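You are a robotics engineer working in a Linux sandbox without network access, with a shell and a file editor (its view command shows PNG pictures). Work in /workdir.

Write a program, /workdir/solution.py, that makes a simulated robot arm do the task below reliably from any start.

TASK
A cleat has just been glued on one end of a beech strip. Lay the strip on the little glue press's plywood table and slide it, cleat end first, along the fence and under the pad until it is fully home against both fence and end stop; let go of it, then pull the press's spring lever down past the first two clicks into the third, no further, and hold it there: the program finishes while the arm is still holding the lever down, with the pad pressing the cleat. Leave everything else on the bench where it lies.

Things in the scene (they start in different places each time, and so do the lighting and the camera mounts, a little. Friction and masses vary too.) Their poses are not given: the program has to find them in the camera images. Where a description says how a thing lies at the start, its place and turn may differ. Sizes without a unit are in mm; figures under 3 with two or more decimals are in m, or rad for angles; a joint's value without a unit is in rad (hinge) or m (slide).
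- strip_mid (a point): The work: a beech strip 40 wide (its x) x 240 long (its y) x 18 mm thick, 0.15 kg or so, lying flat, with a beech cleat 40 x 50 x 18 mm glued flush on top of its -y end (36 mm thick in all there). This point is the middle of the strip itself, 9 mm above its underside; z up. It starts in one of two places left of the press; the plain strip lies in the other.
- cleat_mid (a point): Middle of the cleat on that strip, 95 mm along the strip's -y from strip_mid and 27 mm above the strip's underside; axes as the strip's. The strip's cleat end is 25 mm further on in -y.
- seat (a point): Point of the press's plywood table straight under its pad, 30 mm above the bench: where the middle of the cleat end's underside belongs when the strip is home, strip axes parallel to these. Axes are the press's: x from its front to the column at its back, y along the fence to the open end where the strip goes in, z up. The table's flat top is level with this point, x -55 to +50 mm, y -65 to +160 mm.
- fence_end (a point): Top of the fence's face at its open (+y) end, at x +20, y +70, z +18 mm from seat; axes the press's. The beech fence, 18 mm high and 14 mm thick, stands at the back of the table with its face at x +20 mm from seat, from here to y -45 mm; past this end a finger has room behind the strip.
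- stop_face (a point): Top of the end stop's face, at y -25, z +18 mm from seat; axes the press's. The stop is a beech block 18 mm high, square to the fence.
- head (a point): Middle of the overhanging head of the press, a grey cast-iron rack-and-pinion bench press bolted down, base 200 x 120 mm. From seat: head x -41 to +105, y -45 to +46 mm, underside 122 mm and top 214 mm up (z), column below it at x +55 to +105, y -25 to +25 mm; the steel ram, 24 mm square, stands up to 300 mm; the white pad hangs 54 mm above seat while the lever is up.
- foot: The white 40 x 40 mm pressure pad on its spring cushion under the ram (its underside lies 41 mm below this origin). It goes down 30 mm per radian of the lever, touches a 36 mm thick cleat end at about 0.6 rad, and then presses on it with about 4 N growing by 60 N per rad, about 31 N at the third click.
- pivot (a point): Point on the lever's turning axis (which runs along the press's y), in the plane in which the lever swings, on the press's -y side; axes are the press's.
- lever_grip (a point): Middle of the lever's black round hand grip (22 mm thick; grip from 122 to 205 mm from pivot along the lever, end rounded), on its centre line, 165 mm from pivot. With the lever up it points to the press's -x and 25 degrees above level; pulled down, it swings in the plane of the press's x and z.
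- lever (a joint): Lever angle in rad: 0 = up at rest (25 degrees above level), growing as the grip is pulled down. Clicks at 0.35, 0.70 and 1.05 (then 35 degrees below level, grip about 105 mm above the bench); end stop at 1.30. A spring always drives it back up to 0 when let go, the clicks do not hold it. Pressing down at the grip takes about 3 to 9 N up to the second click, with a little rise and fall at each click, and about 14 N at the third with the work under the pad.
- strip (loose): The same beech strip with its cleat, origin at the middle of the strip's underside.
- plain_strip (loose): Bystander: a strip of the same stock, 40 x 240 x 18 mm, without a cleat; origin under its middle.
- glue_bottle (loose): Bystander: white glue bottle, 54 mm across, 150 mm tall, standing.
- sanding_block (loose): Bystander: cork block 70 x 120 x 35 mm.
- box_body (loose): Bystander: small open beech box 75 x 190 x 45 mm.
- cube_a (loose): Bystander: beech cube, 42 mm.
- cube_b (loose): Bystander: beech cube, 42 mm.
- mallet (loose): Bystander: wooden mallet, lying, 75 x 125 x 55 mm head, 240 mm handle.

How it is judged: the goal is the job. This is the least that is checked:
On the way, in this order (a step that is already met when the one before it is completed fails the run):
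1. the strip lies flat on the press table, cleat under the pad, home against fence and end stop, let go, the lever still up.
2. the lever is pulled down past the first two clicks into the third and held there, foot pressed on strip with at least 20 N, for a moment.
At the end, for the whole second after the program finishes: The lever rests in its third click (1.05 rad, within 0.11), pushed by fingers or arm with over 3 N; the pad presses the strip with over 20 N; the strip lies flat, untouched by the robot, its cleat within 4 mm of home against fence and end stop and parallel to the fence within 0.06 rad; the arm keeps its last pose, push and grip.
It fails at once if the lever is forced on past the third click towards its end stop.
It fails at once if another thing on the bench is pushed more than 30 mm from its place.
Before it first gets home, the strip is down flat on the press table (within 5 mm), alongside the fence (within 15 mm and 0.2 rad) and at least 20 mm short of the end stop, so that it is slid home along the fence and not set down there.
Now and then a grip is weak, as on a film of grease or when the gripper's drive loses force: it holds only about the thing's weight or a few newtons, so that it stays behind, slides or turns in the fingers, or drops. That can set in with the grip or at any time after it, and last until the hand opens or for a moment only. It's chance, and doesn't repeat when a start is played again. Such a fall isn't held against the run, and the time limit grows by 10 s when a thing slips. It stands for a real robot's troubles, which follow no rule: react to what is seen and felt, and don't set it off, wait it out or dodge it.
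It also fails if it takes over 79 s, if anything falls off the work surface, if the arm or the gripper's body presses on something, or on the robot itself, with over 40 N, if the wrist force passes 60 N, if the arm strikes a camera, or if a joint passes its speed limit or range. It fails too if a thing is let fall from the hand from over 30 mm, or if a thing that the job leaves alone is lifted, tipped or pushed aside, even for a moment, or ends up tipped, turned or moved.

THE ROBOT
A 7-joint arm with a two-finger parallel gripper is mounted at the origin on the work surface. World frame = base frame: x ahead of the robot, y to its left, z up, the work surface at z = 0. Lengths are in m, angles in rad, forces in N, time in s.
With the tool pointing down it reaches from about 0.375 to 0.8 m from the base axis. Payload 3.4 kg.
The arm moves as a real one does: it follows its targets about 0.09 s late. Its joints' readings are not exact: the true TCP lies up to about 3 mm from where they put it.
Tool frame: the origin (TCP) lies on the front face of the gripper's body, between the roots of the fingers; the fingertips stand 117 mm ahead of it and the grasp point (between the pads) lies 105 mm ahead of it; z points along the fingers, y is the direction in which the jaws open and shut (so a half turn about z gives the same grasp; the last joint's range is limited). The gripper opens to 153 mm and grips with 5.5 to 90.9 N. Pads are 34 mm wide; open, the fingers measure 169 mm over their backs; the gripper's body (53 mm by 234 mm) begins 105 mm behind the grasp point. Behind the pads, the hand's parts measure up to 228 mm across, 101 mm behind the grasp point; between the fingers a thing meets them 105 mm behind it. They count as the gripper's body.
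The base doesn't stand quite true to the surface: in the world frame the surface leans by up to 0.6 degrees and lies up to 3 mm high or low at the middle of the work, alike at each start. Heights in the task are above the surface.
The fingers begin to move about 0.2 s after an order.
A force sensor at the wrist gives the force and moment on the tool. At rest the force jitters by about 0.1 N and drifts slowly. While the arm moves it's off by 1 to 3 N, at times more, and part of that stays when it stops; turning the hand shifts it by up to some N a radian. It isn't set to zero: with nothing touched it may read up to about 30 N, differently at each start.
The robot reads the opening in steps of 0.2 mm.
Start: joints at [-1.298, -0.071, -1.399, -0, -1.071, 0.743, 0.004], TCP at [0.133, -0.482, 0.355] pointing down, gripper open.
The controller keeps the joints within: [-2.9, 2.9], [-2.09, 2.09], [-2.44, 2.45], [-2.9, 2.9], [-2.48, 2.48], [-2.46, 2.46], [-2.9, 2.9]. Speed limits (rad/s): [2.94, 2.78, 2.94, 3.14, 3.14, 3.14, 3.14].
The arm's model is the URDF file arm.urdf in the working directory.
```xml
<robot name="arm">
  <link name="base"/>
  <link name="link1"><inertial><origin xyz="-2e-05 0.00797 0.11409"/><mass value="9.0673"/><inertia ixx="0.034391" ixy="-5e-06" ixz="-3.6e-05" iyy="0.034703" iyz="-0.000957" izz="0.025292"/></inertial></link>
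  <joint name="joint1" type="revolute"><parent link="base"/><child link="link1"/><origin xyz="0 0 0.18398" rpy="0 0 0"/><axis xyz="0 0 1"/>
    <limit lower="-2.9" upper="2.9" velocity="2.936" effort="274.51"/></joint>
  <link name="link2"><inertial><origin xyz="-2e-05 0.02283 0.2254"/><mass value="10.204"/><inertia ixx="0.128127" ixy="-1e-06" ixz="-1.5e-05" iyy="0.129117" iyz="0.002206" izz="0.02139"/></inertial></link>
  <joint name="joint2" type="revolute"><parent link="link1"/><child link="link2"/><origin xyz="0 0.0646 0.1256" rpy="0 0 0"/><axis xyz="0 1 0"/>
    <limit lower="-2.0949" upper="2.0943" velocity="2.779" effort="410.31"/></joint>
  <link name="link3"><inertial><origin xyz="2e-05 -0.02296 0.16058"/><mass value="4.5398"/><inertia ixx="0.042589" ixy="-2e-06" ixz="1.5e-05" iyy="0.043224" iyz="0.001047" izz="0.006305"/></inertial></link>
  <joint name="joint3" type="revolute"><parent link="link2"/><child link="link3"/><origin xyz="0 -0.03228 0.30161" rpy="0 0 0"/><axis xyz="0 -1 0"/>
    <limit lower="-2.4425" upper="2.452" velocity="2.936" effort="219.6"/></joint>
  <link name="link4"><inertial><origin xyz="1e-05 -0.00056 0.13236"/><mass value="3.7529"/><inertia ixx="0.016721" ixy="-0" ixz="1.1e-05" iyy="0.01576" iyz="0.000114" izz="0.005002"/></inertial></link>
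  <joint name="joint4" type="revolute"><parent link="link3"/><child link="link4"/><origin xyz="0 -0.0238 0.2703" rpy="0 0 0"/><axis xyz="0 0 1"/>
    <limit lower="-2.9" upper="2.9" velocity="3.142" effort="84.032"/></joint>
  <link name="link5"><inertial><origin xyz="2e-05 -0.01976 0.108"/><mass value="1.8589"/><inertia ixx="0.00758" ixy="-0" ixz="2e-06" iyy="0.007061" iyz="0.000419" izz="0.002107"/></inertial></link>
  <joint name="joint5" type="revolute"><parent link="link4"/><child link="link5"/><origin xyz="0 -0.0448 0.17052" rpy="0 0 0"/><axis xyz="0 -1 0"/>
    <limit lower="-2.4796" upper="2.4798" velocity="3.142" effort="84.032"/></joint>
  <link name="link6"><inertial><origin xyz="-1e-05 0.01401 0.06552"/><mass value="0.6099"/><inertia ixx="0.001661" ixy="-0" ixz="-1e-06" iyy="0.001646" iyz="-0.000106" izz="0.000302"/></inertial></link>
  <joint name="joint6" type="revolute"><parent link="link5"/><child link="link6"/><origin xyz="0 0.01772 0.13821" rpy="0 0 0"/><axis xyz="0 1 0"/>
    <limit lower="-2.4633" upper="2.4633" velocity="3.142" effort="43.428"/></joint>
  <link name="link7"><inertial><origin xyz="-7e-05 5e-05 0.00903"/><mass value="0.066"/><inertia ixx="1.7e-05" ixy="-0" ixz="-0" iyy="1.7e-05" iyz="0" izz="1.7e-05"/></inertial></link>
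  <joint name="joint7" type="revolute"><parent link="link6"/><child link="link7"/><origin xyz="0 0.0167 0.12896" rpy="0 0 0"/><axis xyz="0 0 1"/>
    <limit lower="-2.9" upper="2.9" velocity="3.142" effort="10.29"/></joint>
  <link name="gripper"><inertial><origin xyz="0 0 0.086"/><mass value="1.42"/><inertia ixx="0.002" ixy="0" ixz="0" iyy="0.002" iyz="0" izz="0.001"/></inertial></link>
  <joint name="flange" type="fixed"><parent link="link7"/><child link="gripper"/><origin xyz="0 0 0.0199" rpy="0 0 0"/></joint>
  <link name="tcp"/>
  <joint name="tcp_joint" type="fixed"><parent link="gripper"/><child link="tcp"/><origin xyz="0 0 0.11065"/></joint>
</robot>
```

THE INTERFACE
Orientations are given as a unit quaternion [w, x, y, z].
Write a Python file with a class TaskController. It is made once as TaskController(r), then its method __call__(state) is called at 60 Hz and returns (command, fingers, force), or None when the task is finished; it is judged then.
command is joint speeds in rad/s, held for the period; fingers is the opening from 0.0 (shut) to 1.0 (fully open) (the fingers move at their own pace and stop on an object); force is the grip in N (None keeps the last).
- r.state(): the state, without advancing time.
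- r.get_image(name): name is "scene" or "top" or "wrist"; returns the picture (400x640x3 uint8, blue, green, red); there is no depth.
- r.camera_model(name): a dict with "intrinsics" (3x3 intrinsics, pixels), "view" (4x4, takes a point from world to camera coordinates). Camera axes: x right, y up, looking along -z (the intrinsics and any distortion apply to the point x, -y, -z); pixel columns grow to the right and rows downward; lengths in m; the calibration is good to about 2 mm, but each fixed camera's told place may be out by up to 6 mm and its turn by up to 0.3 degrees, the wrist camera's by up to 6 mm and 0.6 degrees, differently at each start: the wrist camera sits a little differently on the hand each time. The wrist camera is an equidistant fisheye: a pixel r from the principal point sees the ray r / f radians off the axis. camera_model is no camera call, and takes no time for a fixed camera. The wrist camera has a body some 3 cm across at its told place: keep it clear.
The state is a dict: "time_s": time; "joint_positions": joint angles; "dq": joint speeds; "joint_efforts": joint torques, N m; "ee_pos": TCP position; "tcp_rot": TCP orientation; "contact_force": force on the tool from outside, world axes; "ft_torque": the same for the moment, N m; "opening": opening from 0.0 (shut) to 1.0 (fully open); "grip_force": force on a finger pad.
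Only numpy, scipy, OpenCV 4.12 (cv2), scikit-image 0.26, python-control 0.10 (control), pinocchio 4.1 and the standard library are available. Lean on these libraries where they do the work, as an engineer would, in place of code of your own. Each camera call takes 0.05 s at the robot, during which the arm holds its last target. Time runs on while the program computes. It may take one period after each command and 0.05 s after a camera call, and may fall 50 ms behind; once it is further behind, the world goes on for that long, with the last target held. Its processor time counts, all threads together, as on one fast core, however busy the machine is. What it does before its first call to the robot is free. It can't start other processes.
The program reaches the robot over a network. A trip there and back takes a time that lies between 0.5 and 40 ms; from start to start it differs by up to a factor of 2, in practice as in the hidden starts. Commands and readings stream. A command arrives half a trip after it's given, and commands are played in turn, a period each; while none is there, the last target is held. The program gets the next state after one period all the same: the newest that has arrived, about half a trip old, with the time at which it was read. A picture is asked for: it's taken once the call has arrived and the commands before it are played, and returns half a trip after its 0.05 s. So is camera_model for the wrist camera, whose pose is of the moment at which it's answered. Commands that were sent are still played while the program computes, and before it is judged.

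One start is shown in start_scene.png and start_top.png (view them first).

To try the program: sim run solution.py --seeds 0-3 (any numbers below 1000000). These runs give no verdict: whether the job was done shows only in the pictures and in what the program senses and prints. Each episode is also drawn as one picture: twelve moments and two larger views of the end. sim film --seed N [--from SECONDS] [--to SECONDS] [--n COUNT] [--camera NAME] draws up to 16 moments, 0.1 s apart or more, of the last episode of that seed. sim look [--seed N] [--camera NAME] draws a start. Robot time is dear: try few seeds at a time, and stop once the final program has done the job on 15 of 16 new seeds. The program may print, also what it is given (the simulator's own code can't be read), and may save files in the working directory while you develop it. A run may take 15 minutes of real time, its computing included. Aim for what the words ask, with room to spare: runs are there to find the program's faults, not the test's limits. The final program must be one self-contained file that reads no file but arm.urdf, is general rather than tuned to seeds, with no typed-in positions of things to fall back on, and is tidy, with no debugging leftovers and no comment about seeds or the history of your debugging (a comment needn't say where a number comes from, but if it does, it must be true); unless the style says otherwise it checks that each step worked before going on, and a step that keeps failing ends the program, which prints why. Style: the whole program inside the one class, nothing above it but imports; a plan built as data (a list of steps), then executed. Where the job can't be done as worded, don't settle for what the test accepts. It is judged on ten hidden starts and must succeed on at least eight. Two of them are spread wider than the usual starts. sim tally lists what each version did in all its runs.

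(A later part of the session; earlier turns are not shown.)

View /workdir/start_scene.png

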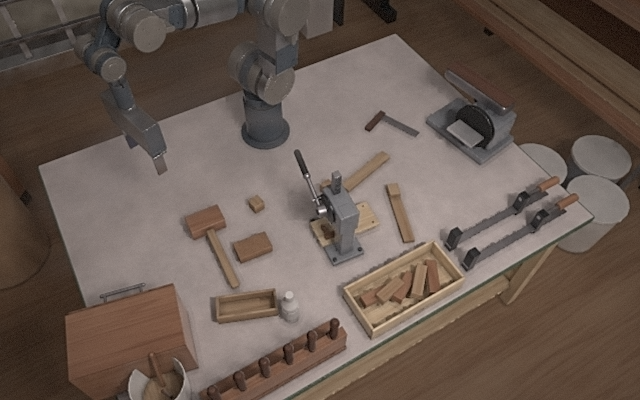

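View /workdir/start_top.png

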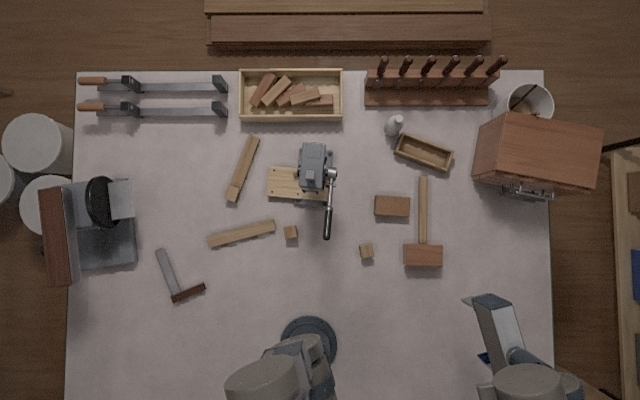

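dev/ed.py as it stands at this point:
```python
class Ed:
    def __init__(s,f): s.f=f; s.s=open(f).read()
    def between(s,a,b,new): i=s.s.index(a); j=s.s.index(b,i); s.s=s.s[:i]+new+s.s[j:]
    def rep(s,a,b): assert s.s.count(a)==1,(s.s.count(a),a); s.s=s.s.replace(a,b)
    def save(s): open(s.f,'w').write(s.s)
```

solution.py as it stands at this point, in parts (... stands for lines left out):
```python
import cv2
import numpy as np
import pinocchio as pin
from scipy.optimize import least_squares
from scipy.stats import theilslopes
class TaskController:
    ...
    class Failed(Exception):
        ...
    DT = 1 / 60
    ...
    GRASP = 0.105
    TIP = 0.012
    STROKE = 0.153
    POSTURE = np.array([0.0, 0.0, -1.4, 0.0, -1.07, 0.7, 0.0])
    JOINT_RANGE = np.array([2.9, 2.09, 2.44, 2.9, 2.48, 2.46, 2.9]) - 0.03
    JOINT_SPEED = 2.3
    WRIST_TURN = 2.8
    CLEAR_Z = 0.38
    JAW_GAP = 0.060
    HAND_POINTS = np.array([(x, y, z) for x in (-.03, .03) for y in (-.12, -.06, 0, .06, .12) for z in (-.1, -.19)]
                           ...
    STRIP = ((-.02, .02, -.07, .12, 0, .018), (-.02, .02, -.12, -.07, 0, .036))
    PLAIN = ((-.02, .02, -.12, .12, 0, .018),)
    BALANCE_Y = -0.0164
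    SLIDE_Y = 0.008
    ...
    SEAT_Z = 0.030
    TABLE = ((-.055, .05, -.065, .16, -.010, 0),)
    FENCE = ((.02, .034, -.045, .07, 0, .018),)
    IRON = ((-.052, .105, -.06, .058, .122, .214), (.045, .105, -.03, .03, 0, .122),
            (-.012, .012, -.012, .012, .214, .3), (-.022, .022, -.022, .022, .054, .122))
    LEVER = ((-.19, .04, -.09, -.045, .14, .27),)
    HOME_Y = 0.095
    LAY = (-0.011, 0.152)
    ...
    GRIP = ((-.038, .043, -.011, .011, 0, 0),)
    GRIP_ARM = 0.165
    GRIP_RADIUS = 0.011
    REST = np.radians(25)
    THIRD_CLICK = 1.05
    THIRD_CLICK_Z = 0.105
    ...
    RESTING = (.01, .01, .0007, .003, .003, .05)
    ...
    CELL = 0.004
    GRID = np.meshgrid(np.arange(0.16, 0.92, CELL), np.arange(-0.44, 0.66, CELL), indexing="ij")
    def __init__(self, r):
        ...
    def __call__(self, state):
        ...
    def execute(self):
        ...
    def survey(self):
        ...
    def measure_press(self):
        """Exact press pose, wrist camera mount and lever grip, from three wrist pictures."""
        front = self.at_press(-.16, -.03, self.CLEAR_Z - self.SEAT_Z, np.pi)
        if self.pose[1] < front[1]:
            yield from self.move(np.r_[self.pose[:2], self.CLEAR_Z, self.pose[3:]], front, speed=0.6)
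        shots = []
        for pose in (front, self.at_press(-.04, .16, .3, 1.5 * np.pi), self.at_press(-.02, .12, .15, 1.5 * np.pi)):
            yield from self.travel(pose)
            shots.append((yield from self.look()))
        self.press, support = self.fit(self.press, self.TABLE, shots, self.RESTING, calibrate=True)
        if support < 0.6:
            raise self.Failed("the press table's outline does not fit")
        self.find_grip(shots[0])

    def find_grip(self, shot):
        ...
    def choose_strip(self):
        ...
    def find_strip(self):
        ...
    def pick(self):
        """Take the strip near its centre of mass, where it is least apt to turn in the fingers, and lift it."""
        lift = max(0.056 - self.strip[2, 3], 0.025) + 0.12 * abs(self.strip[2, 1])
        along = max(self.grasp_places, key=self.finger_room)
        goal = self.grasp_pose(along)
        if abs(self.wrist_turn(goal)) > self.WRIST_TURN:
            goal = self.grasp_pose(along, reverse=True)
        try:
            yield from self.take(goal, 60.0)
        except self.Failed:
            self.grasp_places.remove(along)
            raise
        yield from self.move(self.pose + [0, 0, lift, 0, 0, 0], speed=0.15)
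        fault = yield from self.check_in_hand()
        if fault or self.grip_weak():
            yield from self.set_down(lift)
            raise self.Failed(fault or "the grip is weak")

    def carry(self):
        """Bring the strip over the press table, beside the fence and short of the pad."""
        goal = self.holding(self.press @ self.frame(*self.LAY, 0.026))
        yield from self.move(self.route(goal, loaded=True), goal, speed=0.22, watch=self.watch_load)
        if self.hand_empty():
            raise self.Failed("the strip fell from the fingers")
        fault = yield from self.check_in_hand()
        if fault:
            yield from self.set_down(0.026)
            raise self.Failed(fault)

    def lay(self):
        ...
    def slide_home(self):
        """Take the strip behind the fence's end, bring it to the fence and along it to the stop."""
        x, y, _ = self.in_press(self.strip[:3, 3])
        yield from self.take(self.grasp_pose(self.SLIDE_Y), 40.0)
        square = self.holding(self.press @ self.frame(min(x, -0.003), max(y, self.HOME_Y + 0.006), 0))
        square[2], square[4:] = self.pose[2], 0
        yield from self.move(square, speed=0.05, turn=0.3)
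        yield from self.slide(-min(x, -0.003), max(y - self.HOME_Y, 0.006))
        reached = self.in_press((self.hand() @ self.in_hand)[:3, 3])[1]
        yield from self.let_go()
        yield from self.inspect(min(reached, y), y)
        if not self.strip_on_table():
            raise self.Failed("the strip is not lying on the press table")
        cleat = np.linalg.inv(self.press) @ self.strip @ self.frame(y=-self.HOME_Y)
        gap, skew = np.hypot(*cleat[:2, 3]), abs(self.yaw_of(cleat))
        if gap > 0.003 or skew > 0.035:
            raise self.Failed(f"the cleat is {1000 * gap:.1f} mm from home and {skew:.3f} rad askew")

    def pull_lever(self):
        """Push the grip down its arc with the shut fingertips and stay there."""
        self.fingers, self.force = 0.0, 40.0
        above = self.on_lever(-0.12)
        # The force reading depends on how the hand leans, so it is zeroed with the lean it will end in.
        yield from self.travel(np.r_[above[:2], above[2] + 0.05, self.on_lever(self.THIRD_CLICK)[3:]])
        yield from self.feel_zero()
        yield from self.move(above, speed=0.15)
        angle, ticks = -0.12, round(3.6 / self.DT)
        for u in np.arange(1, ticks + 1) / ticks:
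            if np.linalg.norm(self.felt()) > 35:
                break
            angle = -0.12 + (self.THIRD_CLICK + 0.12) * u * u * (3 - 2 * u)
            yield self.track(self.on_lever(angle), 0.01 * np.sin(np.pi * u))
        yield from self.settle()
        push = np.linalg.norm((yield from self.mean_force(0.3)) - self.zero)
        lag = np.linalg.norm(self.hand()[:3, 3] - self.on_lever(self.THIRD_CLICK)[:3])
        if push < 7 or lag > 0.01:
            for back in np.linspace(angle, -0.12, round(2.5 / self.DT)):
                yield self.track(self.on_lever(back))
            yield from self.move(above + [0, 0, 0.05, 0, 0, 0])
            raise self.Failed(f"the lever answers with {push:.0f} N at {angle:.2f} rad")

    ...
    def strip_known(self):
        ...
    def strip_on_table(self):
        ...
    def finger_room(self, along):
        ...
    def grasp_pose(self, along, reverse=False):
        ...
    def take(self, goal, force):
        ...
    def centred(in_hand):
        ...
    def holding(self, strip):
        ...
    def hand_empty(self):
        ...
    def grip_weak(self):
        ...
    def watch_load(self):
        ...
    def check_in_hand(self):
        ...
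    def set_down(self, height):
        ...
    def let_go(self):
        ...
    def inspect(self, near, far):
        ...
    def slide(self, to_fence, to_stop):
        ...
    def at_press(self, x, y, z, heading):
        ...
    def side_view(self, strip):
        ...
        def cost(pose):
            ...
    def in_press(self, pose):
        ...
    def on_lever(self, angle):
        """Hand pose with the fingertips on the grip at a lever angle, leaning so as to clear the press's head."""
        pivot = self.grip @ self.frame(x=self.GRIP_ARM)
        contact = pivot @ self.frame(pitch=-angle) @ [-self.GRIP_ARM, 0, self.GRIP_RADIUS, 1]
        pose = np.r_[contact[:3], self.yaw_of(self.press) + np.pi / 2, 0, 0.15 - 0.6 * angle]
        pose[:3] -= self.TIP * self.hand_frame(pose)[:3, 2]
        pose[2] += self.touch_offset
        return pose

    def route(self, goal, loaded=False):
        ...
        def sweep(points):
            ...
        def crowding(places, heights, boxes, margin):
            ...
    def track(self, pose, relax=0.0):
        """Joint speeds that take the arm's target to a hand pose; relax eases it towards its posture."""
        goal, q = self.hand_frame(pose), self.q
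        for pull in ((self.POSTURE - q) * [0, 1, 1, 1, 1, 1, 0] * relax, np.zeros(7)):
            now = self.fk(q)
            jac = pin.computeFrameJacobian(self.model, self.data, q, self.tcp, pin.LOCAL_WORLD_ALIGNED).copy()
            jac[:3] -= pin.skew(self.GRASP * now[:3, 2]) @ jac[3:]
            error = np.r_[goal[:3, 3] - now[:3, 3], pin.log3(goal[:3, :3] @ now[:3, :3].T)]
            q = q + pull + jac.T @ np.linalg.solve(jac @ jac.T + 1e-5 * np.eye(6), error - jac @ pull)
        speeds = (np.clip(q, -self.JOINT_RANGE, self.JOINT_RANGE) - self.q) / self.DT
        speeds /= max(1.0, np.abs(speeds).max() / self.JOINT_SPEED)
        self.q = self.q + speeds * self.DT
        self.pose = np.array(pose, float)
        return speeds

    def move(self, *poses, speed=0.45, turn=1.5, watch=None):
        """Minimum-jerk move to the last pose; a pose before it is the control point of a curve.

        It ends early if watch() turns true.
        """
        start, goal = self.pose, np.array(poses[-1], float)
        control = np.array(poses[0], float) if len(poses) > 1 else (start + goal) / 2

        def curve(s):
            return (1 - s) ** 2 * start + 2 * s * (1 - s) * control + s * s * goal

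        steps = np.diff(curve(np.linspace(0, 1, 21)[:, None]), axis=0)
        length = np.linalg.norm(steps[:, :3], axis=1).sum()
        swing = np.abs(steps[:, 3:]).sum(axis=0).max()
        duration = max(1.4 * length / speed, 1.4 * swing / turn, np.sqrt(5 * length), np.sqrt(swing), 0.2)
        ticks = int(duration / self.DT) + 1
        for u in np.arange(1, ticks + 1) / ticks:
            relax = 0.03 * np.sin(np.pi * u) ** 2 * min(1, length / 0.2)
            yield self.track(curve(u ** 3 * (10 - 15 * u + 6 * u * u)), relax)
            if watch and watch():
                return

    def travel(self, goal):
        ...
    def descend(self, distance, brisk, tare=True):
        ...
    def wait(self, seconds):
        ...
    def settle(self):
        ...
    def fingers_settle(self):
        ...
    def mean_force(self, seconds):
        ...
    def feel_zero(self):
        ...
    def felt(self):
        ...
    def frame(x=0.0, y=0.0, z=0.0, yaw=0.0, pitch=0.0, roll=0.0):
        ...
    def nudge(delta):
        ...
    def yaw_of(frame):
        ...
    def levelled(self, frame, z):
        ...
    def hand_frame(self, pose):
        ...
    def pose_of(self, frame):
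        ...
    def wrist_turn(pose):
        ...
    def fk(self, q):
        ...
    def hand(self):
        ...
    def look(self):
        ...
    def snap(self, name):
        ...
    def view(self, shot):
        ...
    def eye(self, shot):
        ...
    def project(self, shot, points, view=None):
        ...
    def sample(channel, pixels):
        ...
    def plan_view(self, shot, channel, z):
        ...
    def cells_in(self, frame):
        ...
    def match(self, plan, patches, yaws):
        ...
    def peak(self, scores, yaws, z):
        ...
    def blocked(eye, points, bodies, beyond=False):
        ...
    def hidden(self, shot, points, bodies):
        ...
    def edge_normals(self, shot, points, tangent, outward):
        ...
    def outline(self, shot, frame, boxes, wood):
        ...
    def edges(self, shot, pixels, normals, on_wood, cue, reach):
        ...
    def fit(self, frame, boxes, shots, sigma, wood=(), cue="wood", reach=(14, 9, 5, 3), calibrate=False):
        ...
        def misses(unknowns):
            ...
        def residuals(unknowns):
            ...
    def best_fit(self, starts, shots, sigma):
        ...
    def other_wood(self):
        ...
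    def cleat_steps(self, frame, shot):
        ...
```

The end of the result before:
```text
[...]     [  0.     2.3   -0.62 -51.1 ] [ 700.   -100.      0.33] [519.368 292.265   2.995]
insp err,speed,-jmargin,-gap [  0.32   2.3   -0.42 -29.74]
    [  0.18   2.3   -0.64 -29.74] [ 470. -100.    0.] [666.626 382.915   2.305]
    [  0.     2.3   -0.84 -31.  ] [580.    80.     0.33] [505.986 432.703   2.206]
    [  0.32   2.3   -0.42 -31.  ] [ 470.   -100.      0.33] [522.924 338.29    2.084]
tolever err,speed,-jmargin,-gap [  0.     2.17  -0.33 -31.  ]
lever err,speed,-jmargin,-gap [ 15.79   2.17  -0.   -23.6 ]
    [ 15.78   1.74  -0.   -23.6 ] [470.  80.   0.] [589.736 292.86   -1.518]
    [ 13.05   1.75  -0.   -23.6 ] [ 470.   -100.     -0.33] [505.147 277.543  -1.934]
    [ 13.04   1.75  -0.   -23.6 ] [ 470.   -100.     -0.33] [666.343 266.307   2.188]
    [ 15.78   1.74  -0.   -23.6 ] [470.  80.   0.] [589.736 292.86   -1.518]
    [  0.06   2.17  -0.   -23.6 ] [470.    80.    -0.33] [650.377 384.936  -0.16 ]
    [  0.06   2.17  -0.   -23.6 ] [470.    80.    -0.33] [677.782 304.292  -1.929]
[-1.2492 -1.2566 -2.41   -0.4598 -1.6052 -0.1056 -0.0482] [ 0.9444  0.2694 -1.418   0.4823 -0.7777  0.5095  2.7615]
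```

```bash
cd /workdir; python3 - <<'E'
import sys; sys.path.insert(0,'dev')
from ed import Ed
e=Ed('solution.py')
e.between("        def curve(s):","            if watch and","""        def curve(u):
            s = u ** 3 * (10 - 15 * u + 6 * u * u)
            return (1 - s) ** 2 * start + 2 * s * (1 - s) * control + s * s * goal

        path = curve(np.linspace(0, 1, 31)[:, None])
        pace = 30 * np.linalg.norm(np.diff(path[:, :3], axis=0), axis=1)
        swing = 30 * np.abs(np.diff([self.wrist_turn(path.T), 1.3 * np.arctan2(path[:, 1], path[:, 0]),
                                     2 * path[:, 4], 2 * path[:, 5]])).max()
        duration = max(pace.max() / speed, swing / turn, np.sqrt(2.7 * pace.max()), np.sqrt(swing / 2), 0.2)
        ticks = int(duration / self.DT) + 1
        for u in np.arange(1, ticks + 1) / ticks:
            yield self.track(curve(u), 0.03 * np.sin(np.pi * u) ** 2 * min(1, pace.mean() / 0.2))
""")
e.rep("speed=0.45, turn=1.5, watch","speed=0.6, turn=2.1, watch")
e.rep("front, speed=0.6)","front, speed=0.8)")
e.rep("goal, speed=0.22, watch","goal, speed=0.3, turn=1.8, watch")
e.s=e.s.replace("speed=0.15","speed=0.18").replace("speed=0.05, turn=0.3","speed=0.07, turn=0.4")
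e.between('''        """Joint speeds that take''',"            now = self.fk(q)",'''        """Joint speeds that take the arm's target to a hand pose.

        The spare freedom keeps the elbow from folding up and, by "relax", eases the arm towards its posture.
        """
        goal, q = self.hand_frame(pose), self.q
        wish = (self.POSTURE - q) * [0, 1, 1, 1, 1, 1, 0] * relax
        wish[2] += 0.1 * max(0.0, -2.0 - q[2])
        for pull in (wish, np.zeros(7)):
''')
e.save()
E
sed -i 's/speed=.6)/speed=.8)/; s/speed=.22/speed=.3,turn=1.8/' dev/dry.py; python3 dev/dry.py
```

```text
front err,speed,-jmargin,-gap [  0.     2.09  -0.91 -38.56]
press err,speed,-jmargin,-gap [  0.     2.11  -0.6  -26.15]
side err,speed,-jmargin,-gap [  0.     2.1   -0.28 -16.92]
pick err,speed,-jmargin,-gap [  0.     2.1   -0.16 -35.76]
carry err,speed,-jmargin,-gap [  0.     2.11  -0.16 -29.36]
insp err,speed,-jmargin,-gap [  0.49   2.3   -0.42 -29.36]
    [  0.47   2.3   -0.64 -29.36] [ 470. -100.    0.] [666.626 382.915   2.305]
    [  0.17   2.3   -0.92 -29.48] [ 580. -100.    0.] [665.166 142.558   1.856]
    [  0.01   2.3   -0.87 -29.48] [ 580. -270.    0.] [340.212 352.958   2.411]
tolever err,speed,-jmargin,-gap [  0.     2.17  -0.33 -31.  ]
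lever err,speed,-jmargin,-gap [  0.     1.48  -0.05 -23.6 ]
[-1.2509 -1.0894 -2.3531 -0.4566 -1.7647 -0.3573 -0.0482] [ 0.9388  0.2692 -1.4183  0.4823 -0.777   0.51    2.8004]
```

```bash
cd /workdir; sed -i 's/0.15 - 0.6 \* angle/0.15 - 0.53 * angle/' solution.py; mkdir -p old; mv data/r_* old/; cat > dev/diff.py <<'E'
import sys,glob,pickle,cv2,numpy as np
ims=[]
for t in sys.argv[1:]:
    D=pickle.load(open(f'data/r_{t}.pkl','rb')); a,b=D['shots'][0]['image'],D['shots'][-1]['image']
    w=lambda im:(lambda L:np.clip((L[...,2]-L[...,0]-np.median((L[...,2]-L[...,0])[100:300,150:450]))*900,0,255))(np.log(cv2.GaussianBlur(im.astype(np.float32),(0,0),.7)+4))
    ims.append(cv2.resize(np.uint8(np.dstack([w(b),w(b),w(a)]))[100:310,150:480],None,fx=2,fy=2))
while len(ims)%2: ims.append(0*ims[0])
cv2.imwrite('d.png',np.vstack([np.hstack(ims[i:i+2]) for i in range(0,len(ims),2)]))
E
sim run dev/dbg.py --seeds 100-105 | tee log.txt | grep -v drawn; T=$(grep -o 'tag [0-9_-]*' log.txt | cut -c5-); python3 dev/lev.py $T; python3 dev/diff.py $T
```

View /workdir/d.png

```text
seed 100: ran (46.47 s, 0.53 s of it while the program computed)
  peaks (forces smoothed over 0.04 s; joint_speed as a share of its limit): {'wrist_N': 14.28, 'joint_speed': 0.66}
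  printed:
    [0.0] survey
    [0.1] measure press
        fit 0.83 [-3.502  7.723  0.008 -0.004]    fit 0.84 [-137.334  -60.269  239.903    0.001]
    [5.1] choose strip
        su 0.71    su 0.83    steps [0. 1.]    steps [0. 0.]    su 0.85[8.3] pick
        down True 26.9 of 33.0 off 0.0 pitch -0.0
        best [0.96] in press [-223.717  394.249   23.918   -0.026   -0.003   -2.192] shift [-1.605  1.518 -0.025]
    [15.5] carry
        best [0.94] in press [ -9.558 150.163  24.401  -0.002  -0.002  -0.008] shift [-1.868  0.876 -0.002]
    [19.5] lay
        down True 24.5 of 33.0 off -3.2 pitch -0.0
        best [0.73 0.72 0.74] in press [ -9.913 150.477  -0.333   0.      0.     -0.008]
    [24.3] slide home
        down True 23.4 of 33.0 off -3.2 pitch -0.0
        slide 5.2 s, hand [ -0.868 104.745  12.113] F [-4.361  4.171  0.479] grip 40.0
        best [0.89 0.89 0.6  0.57 0.6  0.53 0.53] in press [-0.212 96.132 -0.023  0.     0.    -0.013]
    [36.6] pull lever
    Done: the strip is home and the lever is held in its third click.
    tag 607_-171 mount [-1.559 -2.171 -0.942 -0.003 -0.003  0.002]
seed 101: ran (53.65 s, 0.45 s of it while the program computed)
  peaks (forces smoothed over 0.04 s; joint_speed as a share of its limit): {'wrist_N': 21.67, 'joint_speed': 0.65}
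  printed:
    [0.0] survey
    [0.1] measure press
        fit 0.88 [-5.022  3.596 -0.021 -0.044]    fit 0.85 [-137.205  -61.862  237.924    0.001]
    [5.3] choose strip
        su 0.64    su 0.72    steps [0. 0.]    steps [0. 1.]    su 0.91[9.0] pick
        down True 26.9 of 33.0 off 0.0 pitch -0.0
        best [0.98] in press [-19.837 255.938  22.513   0.011  -0.002  -1.972] shift [-2.495  0.369  0.012]
    [15.6] carry
        best [0.93] in press [-10.605 148.695  22.24   -0.032  -0.001   0.002] shift [-3.23  -1.08  -0.032]
    [18.8] lay
        down True 17.6 of 33.0 off -3.3 pitch 0.0
        down True 0.7 of 13.4 off -3.3 pitch 0.0
        best [0.83 0.83 0.53] in press [-10.644 150.67   -0.105   0.      0.      0.005]
    [23.8] slide home
        down True 23.5 of 33.0 off -3.3 pitch 0.0
        slide 0.0 s, hand [ -9.837 158.993  11.961] F [ 0.128 -0.594 -0.211] grip 11.5
        best [0.9 0.9 0.9] in press [-10.033 151.696  -0.137   0.      0.      0.005]
    30.6 s, slide home: the cleat is 57.5 mm from home and 0.005 rad askew
    [30.6] slide home
        down True 23.5 of 33.0 off -3.3 pitch 0.0
        slide 5.7 s, hand [  0.151 102.784  12.02 ] F [-2.784  4.147 -1.118] grip 39.9
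        best [0.88 0.88 0.63 0.56 0.53 0.56 0.46] in press [-0.005 95.134  0.009  0.     0.    -0.005]
    [43.5] pull lever
    Done: the strip is home and the lever is held in its third click.
    tag 539_-47 mount [ 0.476 -1.748 -1.173  0.    -0.002  0.003]
seed 102: ran (45.19 s, 0.38 s of it while the program computed)
  peaks (forces smoothed over 0.04 s; joint_speed as a share of its limit): {'wrist_N': 13.49, 'joint_speed': 0.64}
  printed:
    [0.0] survey
    [0.1] measure press
        fit 0.87 [-8.79  -3.611 -0.168  0.005]    fit 0.84 [-133.967  -57.579  238.871   -0.   ]
    [5.1] choose strip
        su 0.82    su 0.66    steps [0. 0.]    steps [1. 0.]    su 0.91[7.9] pick
        down True 26.8 of 33.0 off 0.0 pitch -0.0
        best [0.98] in press [-106.109  380.748   22.357   -0.016    0.002    0.514] shift [-0.923 -0.62  -0.017]
    [14.5] carry
        best [0.93] in press [-13.772 151.097  23.451  -0.016  -0.002  -0.001] shift [-1.169 -0.054 -0.016]
    [16.6] lay
        down True 24.3 of 33.0 off -3.2 pitch -0.0
        best [0.85 0.84 0.48] in press [-13.889 149.723   0.019   0.     -0.      0.006]
    [21.3] slide home
        down True 23.5 of 33.0 off -3.2 pitch -0.0
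        slide 6.3 s, hand [ 2.466 97.502 12.027] F [-2.802  0.703 -0.383] grip 18.8
        best [0.57 0.87 0.87 0.57 0.54 0.5  0.46] in press [-0.383 95.88  -0.013  0.     0.    -0.001]
    [35.0] pull lever
    Done: the strip is home and the lever is held in its third click.
    tag 619_-124 mount [ 2.559  5.687 -3.565  0.006 -0.001  0.002]
seed 103: ran (45.76 s, 0.47 s of it while the program computed)
  peaks (forces smoothed over 0.04 s; joint_speed as a share of its limit): {'wrist_N': 14.61, 'joint_speed': 0.66}
  printed:
    [0.0] survey
    [0.1] measure press
        fit 0.84 [ -2.321 -11.31   -0.012   0.011]    fit 0.81 [-129.486  -61.679  238.269    0.003]
    [5.7] choose strip
        su 0.7    su 0.77    steps [0. 1.]    steps [0. 0.]    su 0.94[9.5] pick
        down True 27.0 of 33.0 off 0.0 pitch 0.0
        best [0.98] in press [-169.959  349.499   21.837   -0.028   -0.001   -1.377] shift [-3.069 -0.384 -0.027]
    [15.9] carry
        best [0.76] in press [ -9.79  148.486  23.768   0.003  -0.001   0.001] shift [-4.127  0.56   0.002]
    [18.8] lay
        down True 24.4 of 33.0 off -3.4 pitch -0.0
        best [0.6  0.75 0.76] in press [ -9.822 151.917  -0.08    0.001   0.     -0.007]
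    [23.6] slide home
        down True 23.5 of 33.0 off -3.4 pitch 0.0
        slide 4.9 s, hand [ -0.275 107.778  11.94 ] F [-2.658  4.208 -1.142] grip 39.9
        best [0.92 0.92 0.67 0.6  0.61 0.59 0.45] in press [ 0.548 96.188 -0.057  0.     0.    -0.015]
    [35.5] pull lever
    Done: the strip is home and the lever is held in its third click.
    tag 557_-26 mount [ 1.353 -2.579  0.066 -0.003 -0.001  0.001]
seed 104: ran (48.07 s, 0.48 s of it while the program computed)
  peaks (forces smoothed over 0.04 s; joint_speed as a share of its limit): {'wrist_N': 13.67, 'joint_speed': 0.66}
  printed:
    [0.0] survey
    [0.1] measure press
        fit 0.85 [ 6.425 -1.64   0.009  0.007]    fit 0.84 [-137.155  -60.008  238.957    0.   ]
    [6.0] choose strip
        su 0.74    su 0.64    steps [0. 0.]    steps [1. 0.]    su 0.93[9.6] pick
        down True 27.0 of 33.0 off 0.0 pitch 0.0
        best [0.96] in press [-126.177  279.322   24.064    0.027    0.       1.601] shift [-0.364  1.597  0.025]
    [18.1] carry
        best [0.92] in press [-11.451 151.945  23.927  -0.015  -0.     -0.002] shift [ 0.286  1.24  -0.015]
    [19.7] lay
        down True 24.3 of 33.0 off -3.4 pitch -0.0
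        best [0.53 0.83 0.83] in press [-10.541 154.682  -0.293   0.     -0.     -0.002]
    [24.7] slide home
        down True 23.5 of 33.0 off -3.4 pitch -0.0
        slide 5.8 s, hand [  0.597 103.958  11.944] F [-2.865  4.169 -0.716] grip 40.0
        best [0.89 0.89 0.62 0.56 0.53 0.51 0.41] in press [ 0.696 96.058 -0.03   0.     0.    -0.002]
    [37.7] pull lever
    Done: the strip is home and the lever is held in its third click.
    tag 570_39 mount [-0.637 -1.423 -1.098  0.001 -0.001  0.003]
seed 105: ran (48.92 s, 0.46 s of it while the program computed)
  peaks (forces smoothed over 0.04 s; joint_speed as a share of its limit): {'wrist_N': 14.09, 'joint_speed': 0.66}
  printed:
    [0.0] survey
    [0.1] measure press
        fit 0.92 [-5.897 -4.677 -0.084  0.018]    fit 0.83 [-137.713  -59.5    238.836   -0.001]
    [5.6] choose strip
        su 0.62    su 0.54    steps [0. 0.]    steps [0.9 0. ]    su 0.95[10.4] pick
        down True 27.0 of 33.0 off 0.0 pitch -0.0
        best [0.96] in press [-104.898  278.013   22.464    0.011    0.001    1.155] shift [-0.532  0.023  0.01 ]
    [18.8] carry
        best [0.93] in press [-13.845 150.349  24.857   0.027  -0.      0.011] shift [-1.689  1.878  0.027]
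    [20.3] lay
        down True 24.3 of 33.0 off -3.4 pitch -0.0
        best [0.87 0.87 0.87] in press [-10.973 153.546   0.099   0.      0.      0.019]
    [25.2] slide home
        down True 23.7 of 33.0 off -3.4 pitch -0.0
        slide 6.3 s, hand [  1.711 102.684  12.012] F [-2.873  4.043 -0.526] grip 39.9
        best [0.85 0.85 0.57 0.53 0.5  0.54 0.55] in press [ 0.883 96.236  0.015  0.     0.    -0.001]
    [38.8] pull lever
    Done: the strip is home and the lever is held in its third click.
    tag 620_-25 mount [ 5.727  2.937 -1.345  0.005 -0.003  0.003]
6 run
607_-171 first -0.042 peaks [0.04 0.45 0.86] dips [0.25 0.61 0.97] end 1.044 N 10.0 along -1.5 r 0.166
539_-47 first -0.046 peaks [0.04 0.42 0.83] dips [0.24 0.6  0.97] end 1.045 N 10.2 along 2.8 r 0.1645
619_-124 first -0.041 peaks [0.08 0.44 0.8 ] dips [0.23 0.59 0.96] end 1.043 N 10.9 along -0.1 r 0.1653
557_-26 first -0.033 peaks [0.08 0.42 0.79] dips [0.23 0.58 0.95] end 1.045 N 12.5 along 2.5 r 0.164
570_39 first -0.041 peaks [0.07 0.43 0.85] dips [0.23 0.62 1.  ] end 1.045 N 10.9 along 1.0 r 0.1652
620_-25 first -0.038 peaks [0.06 0.45 0.83] dips [0.23 0.59 0.96] end 1.044 N 13.3 along -2.9 r 0.1653
```

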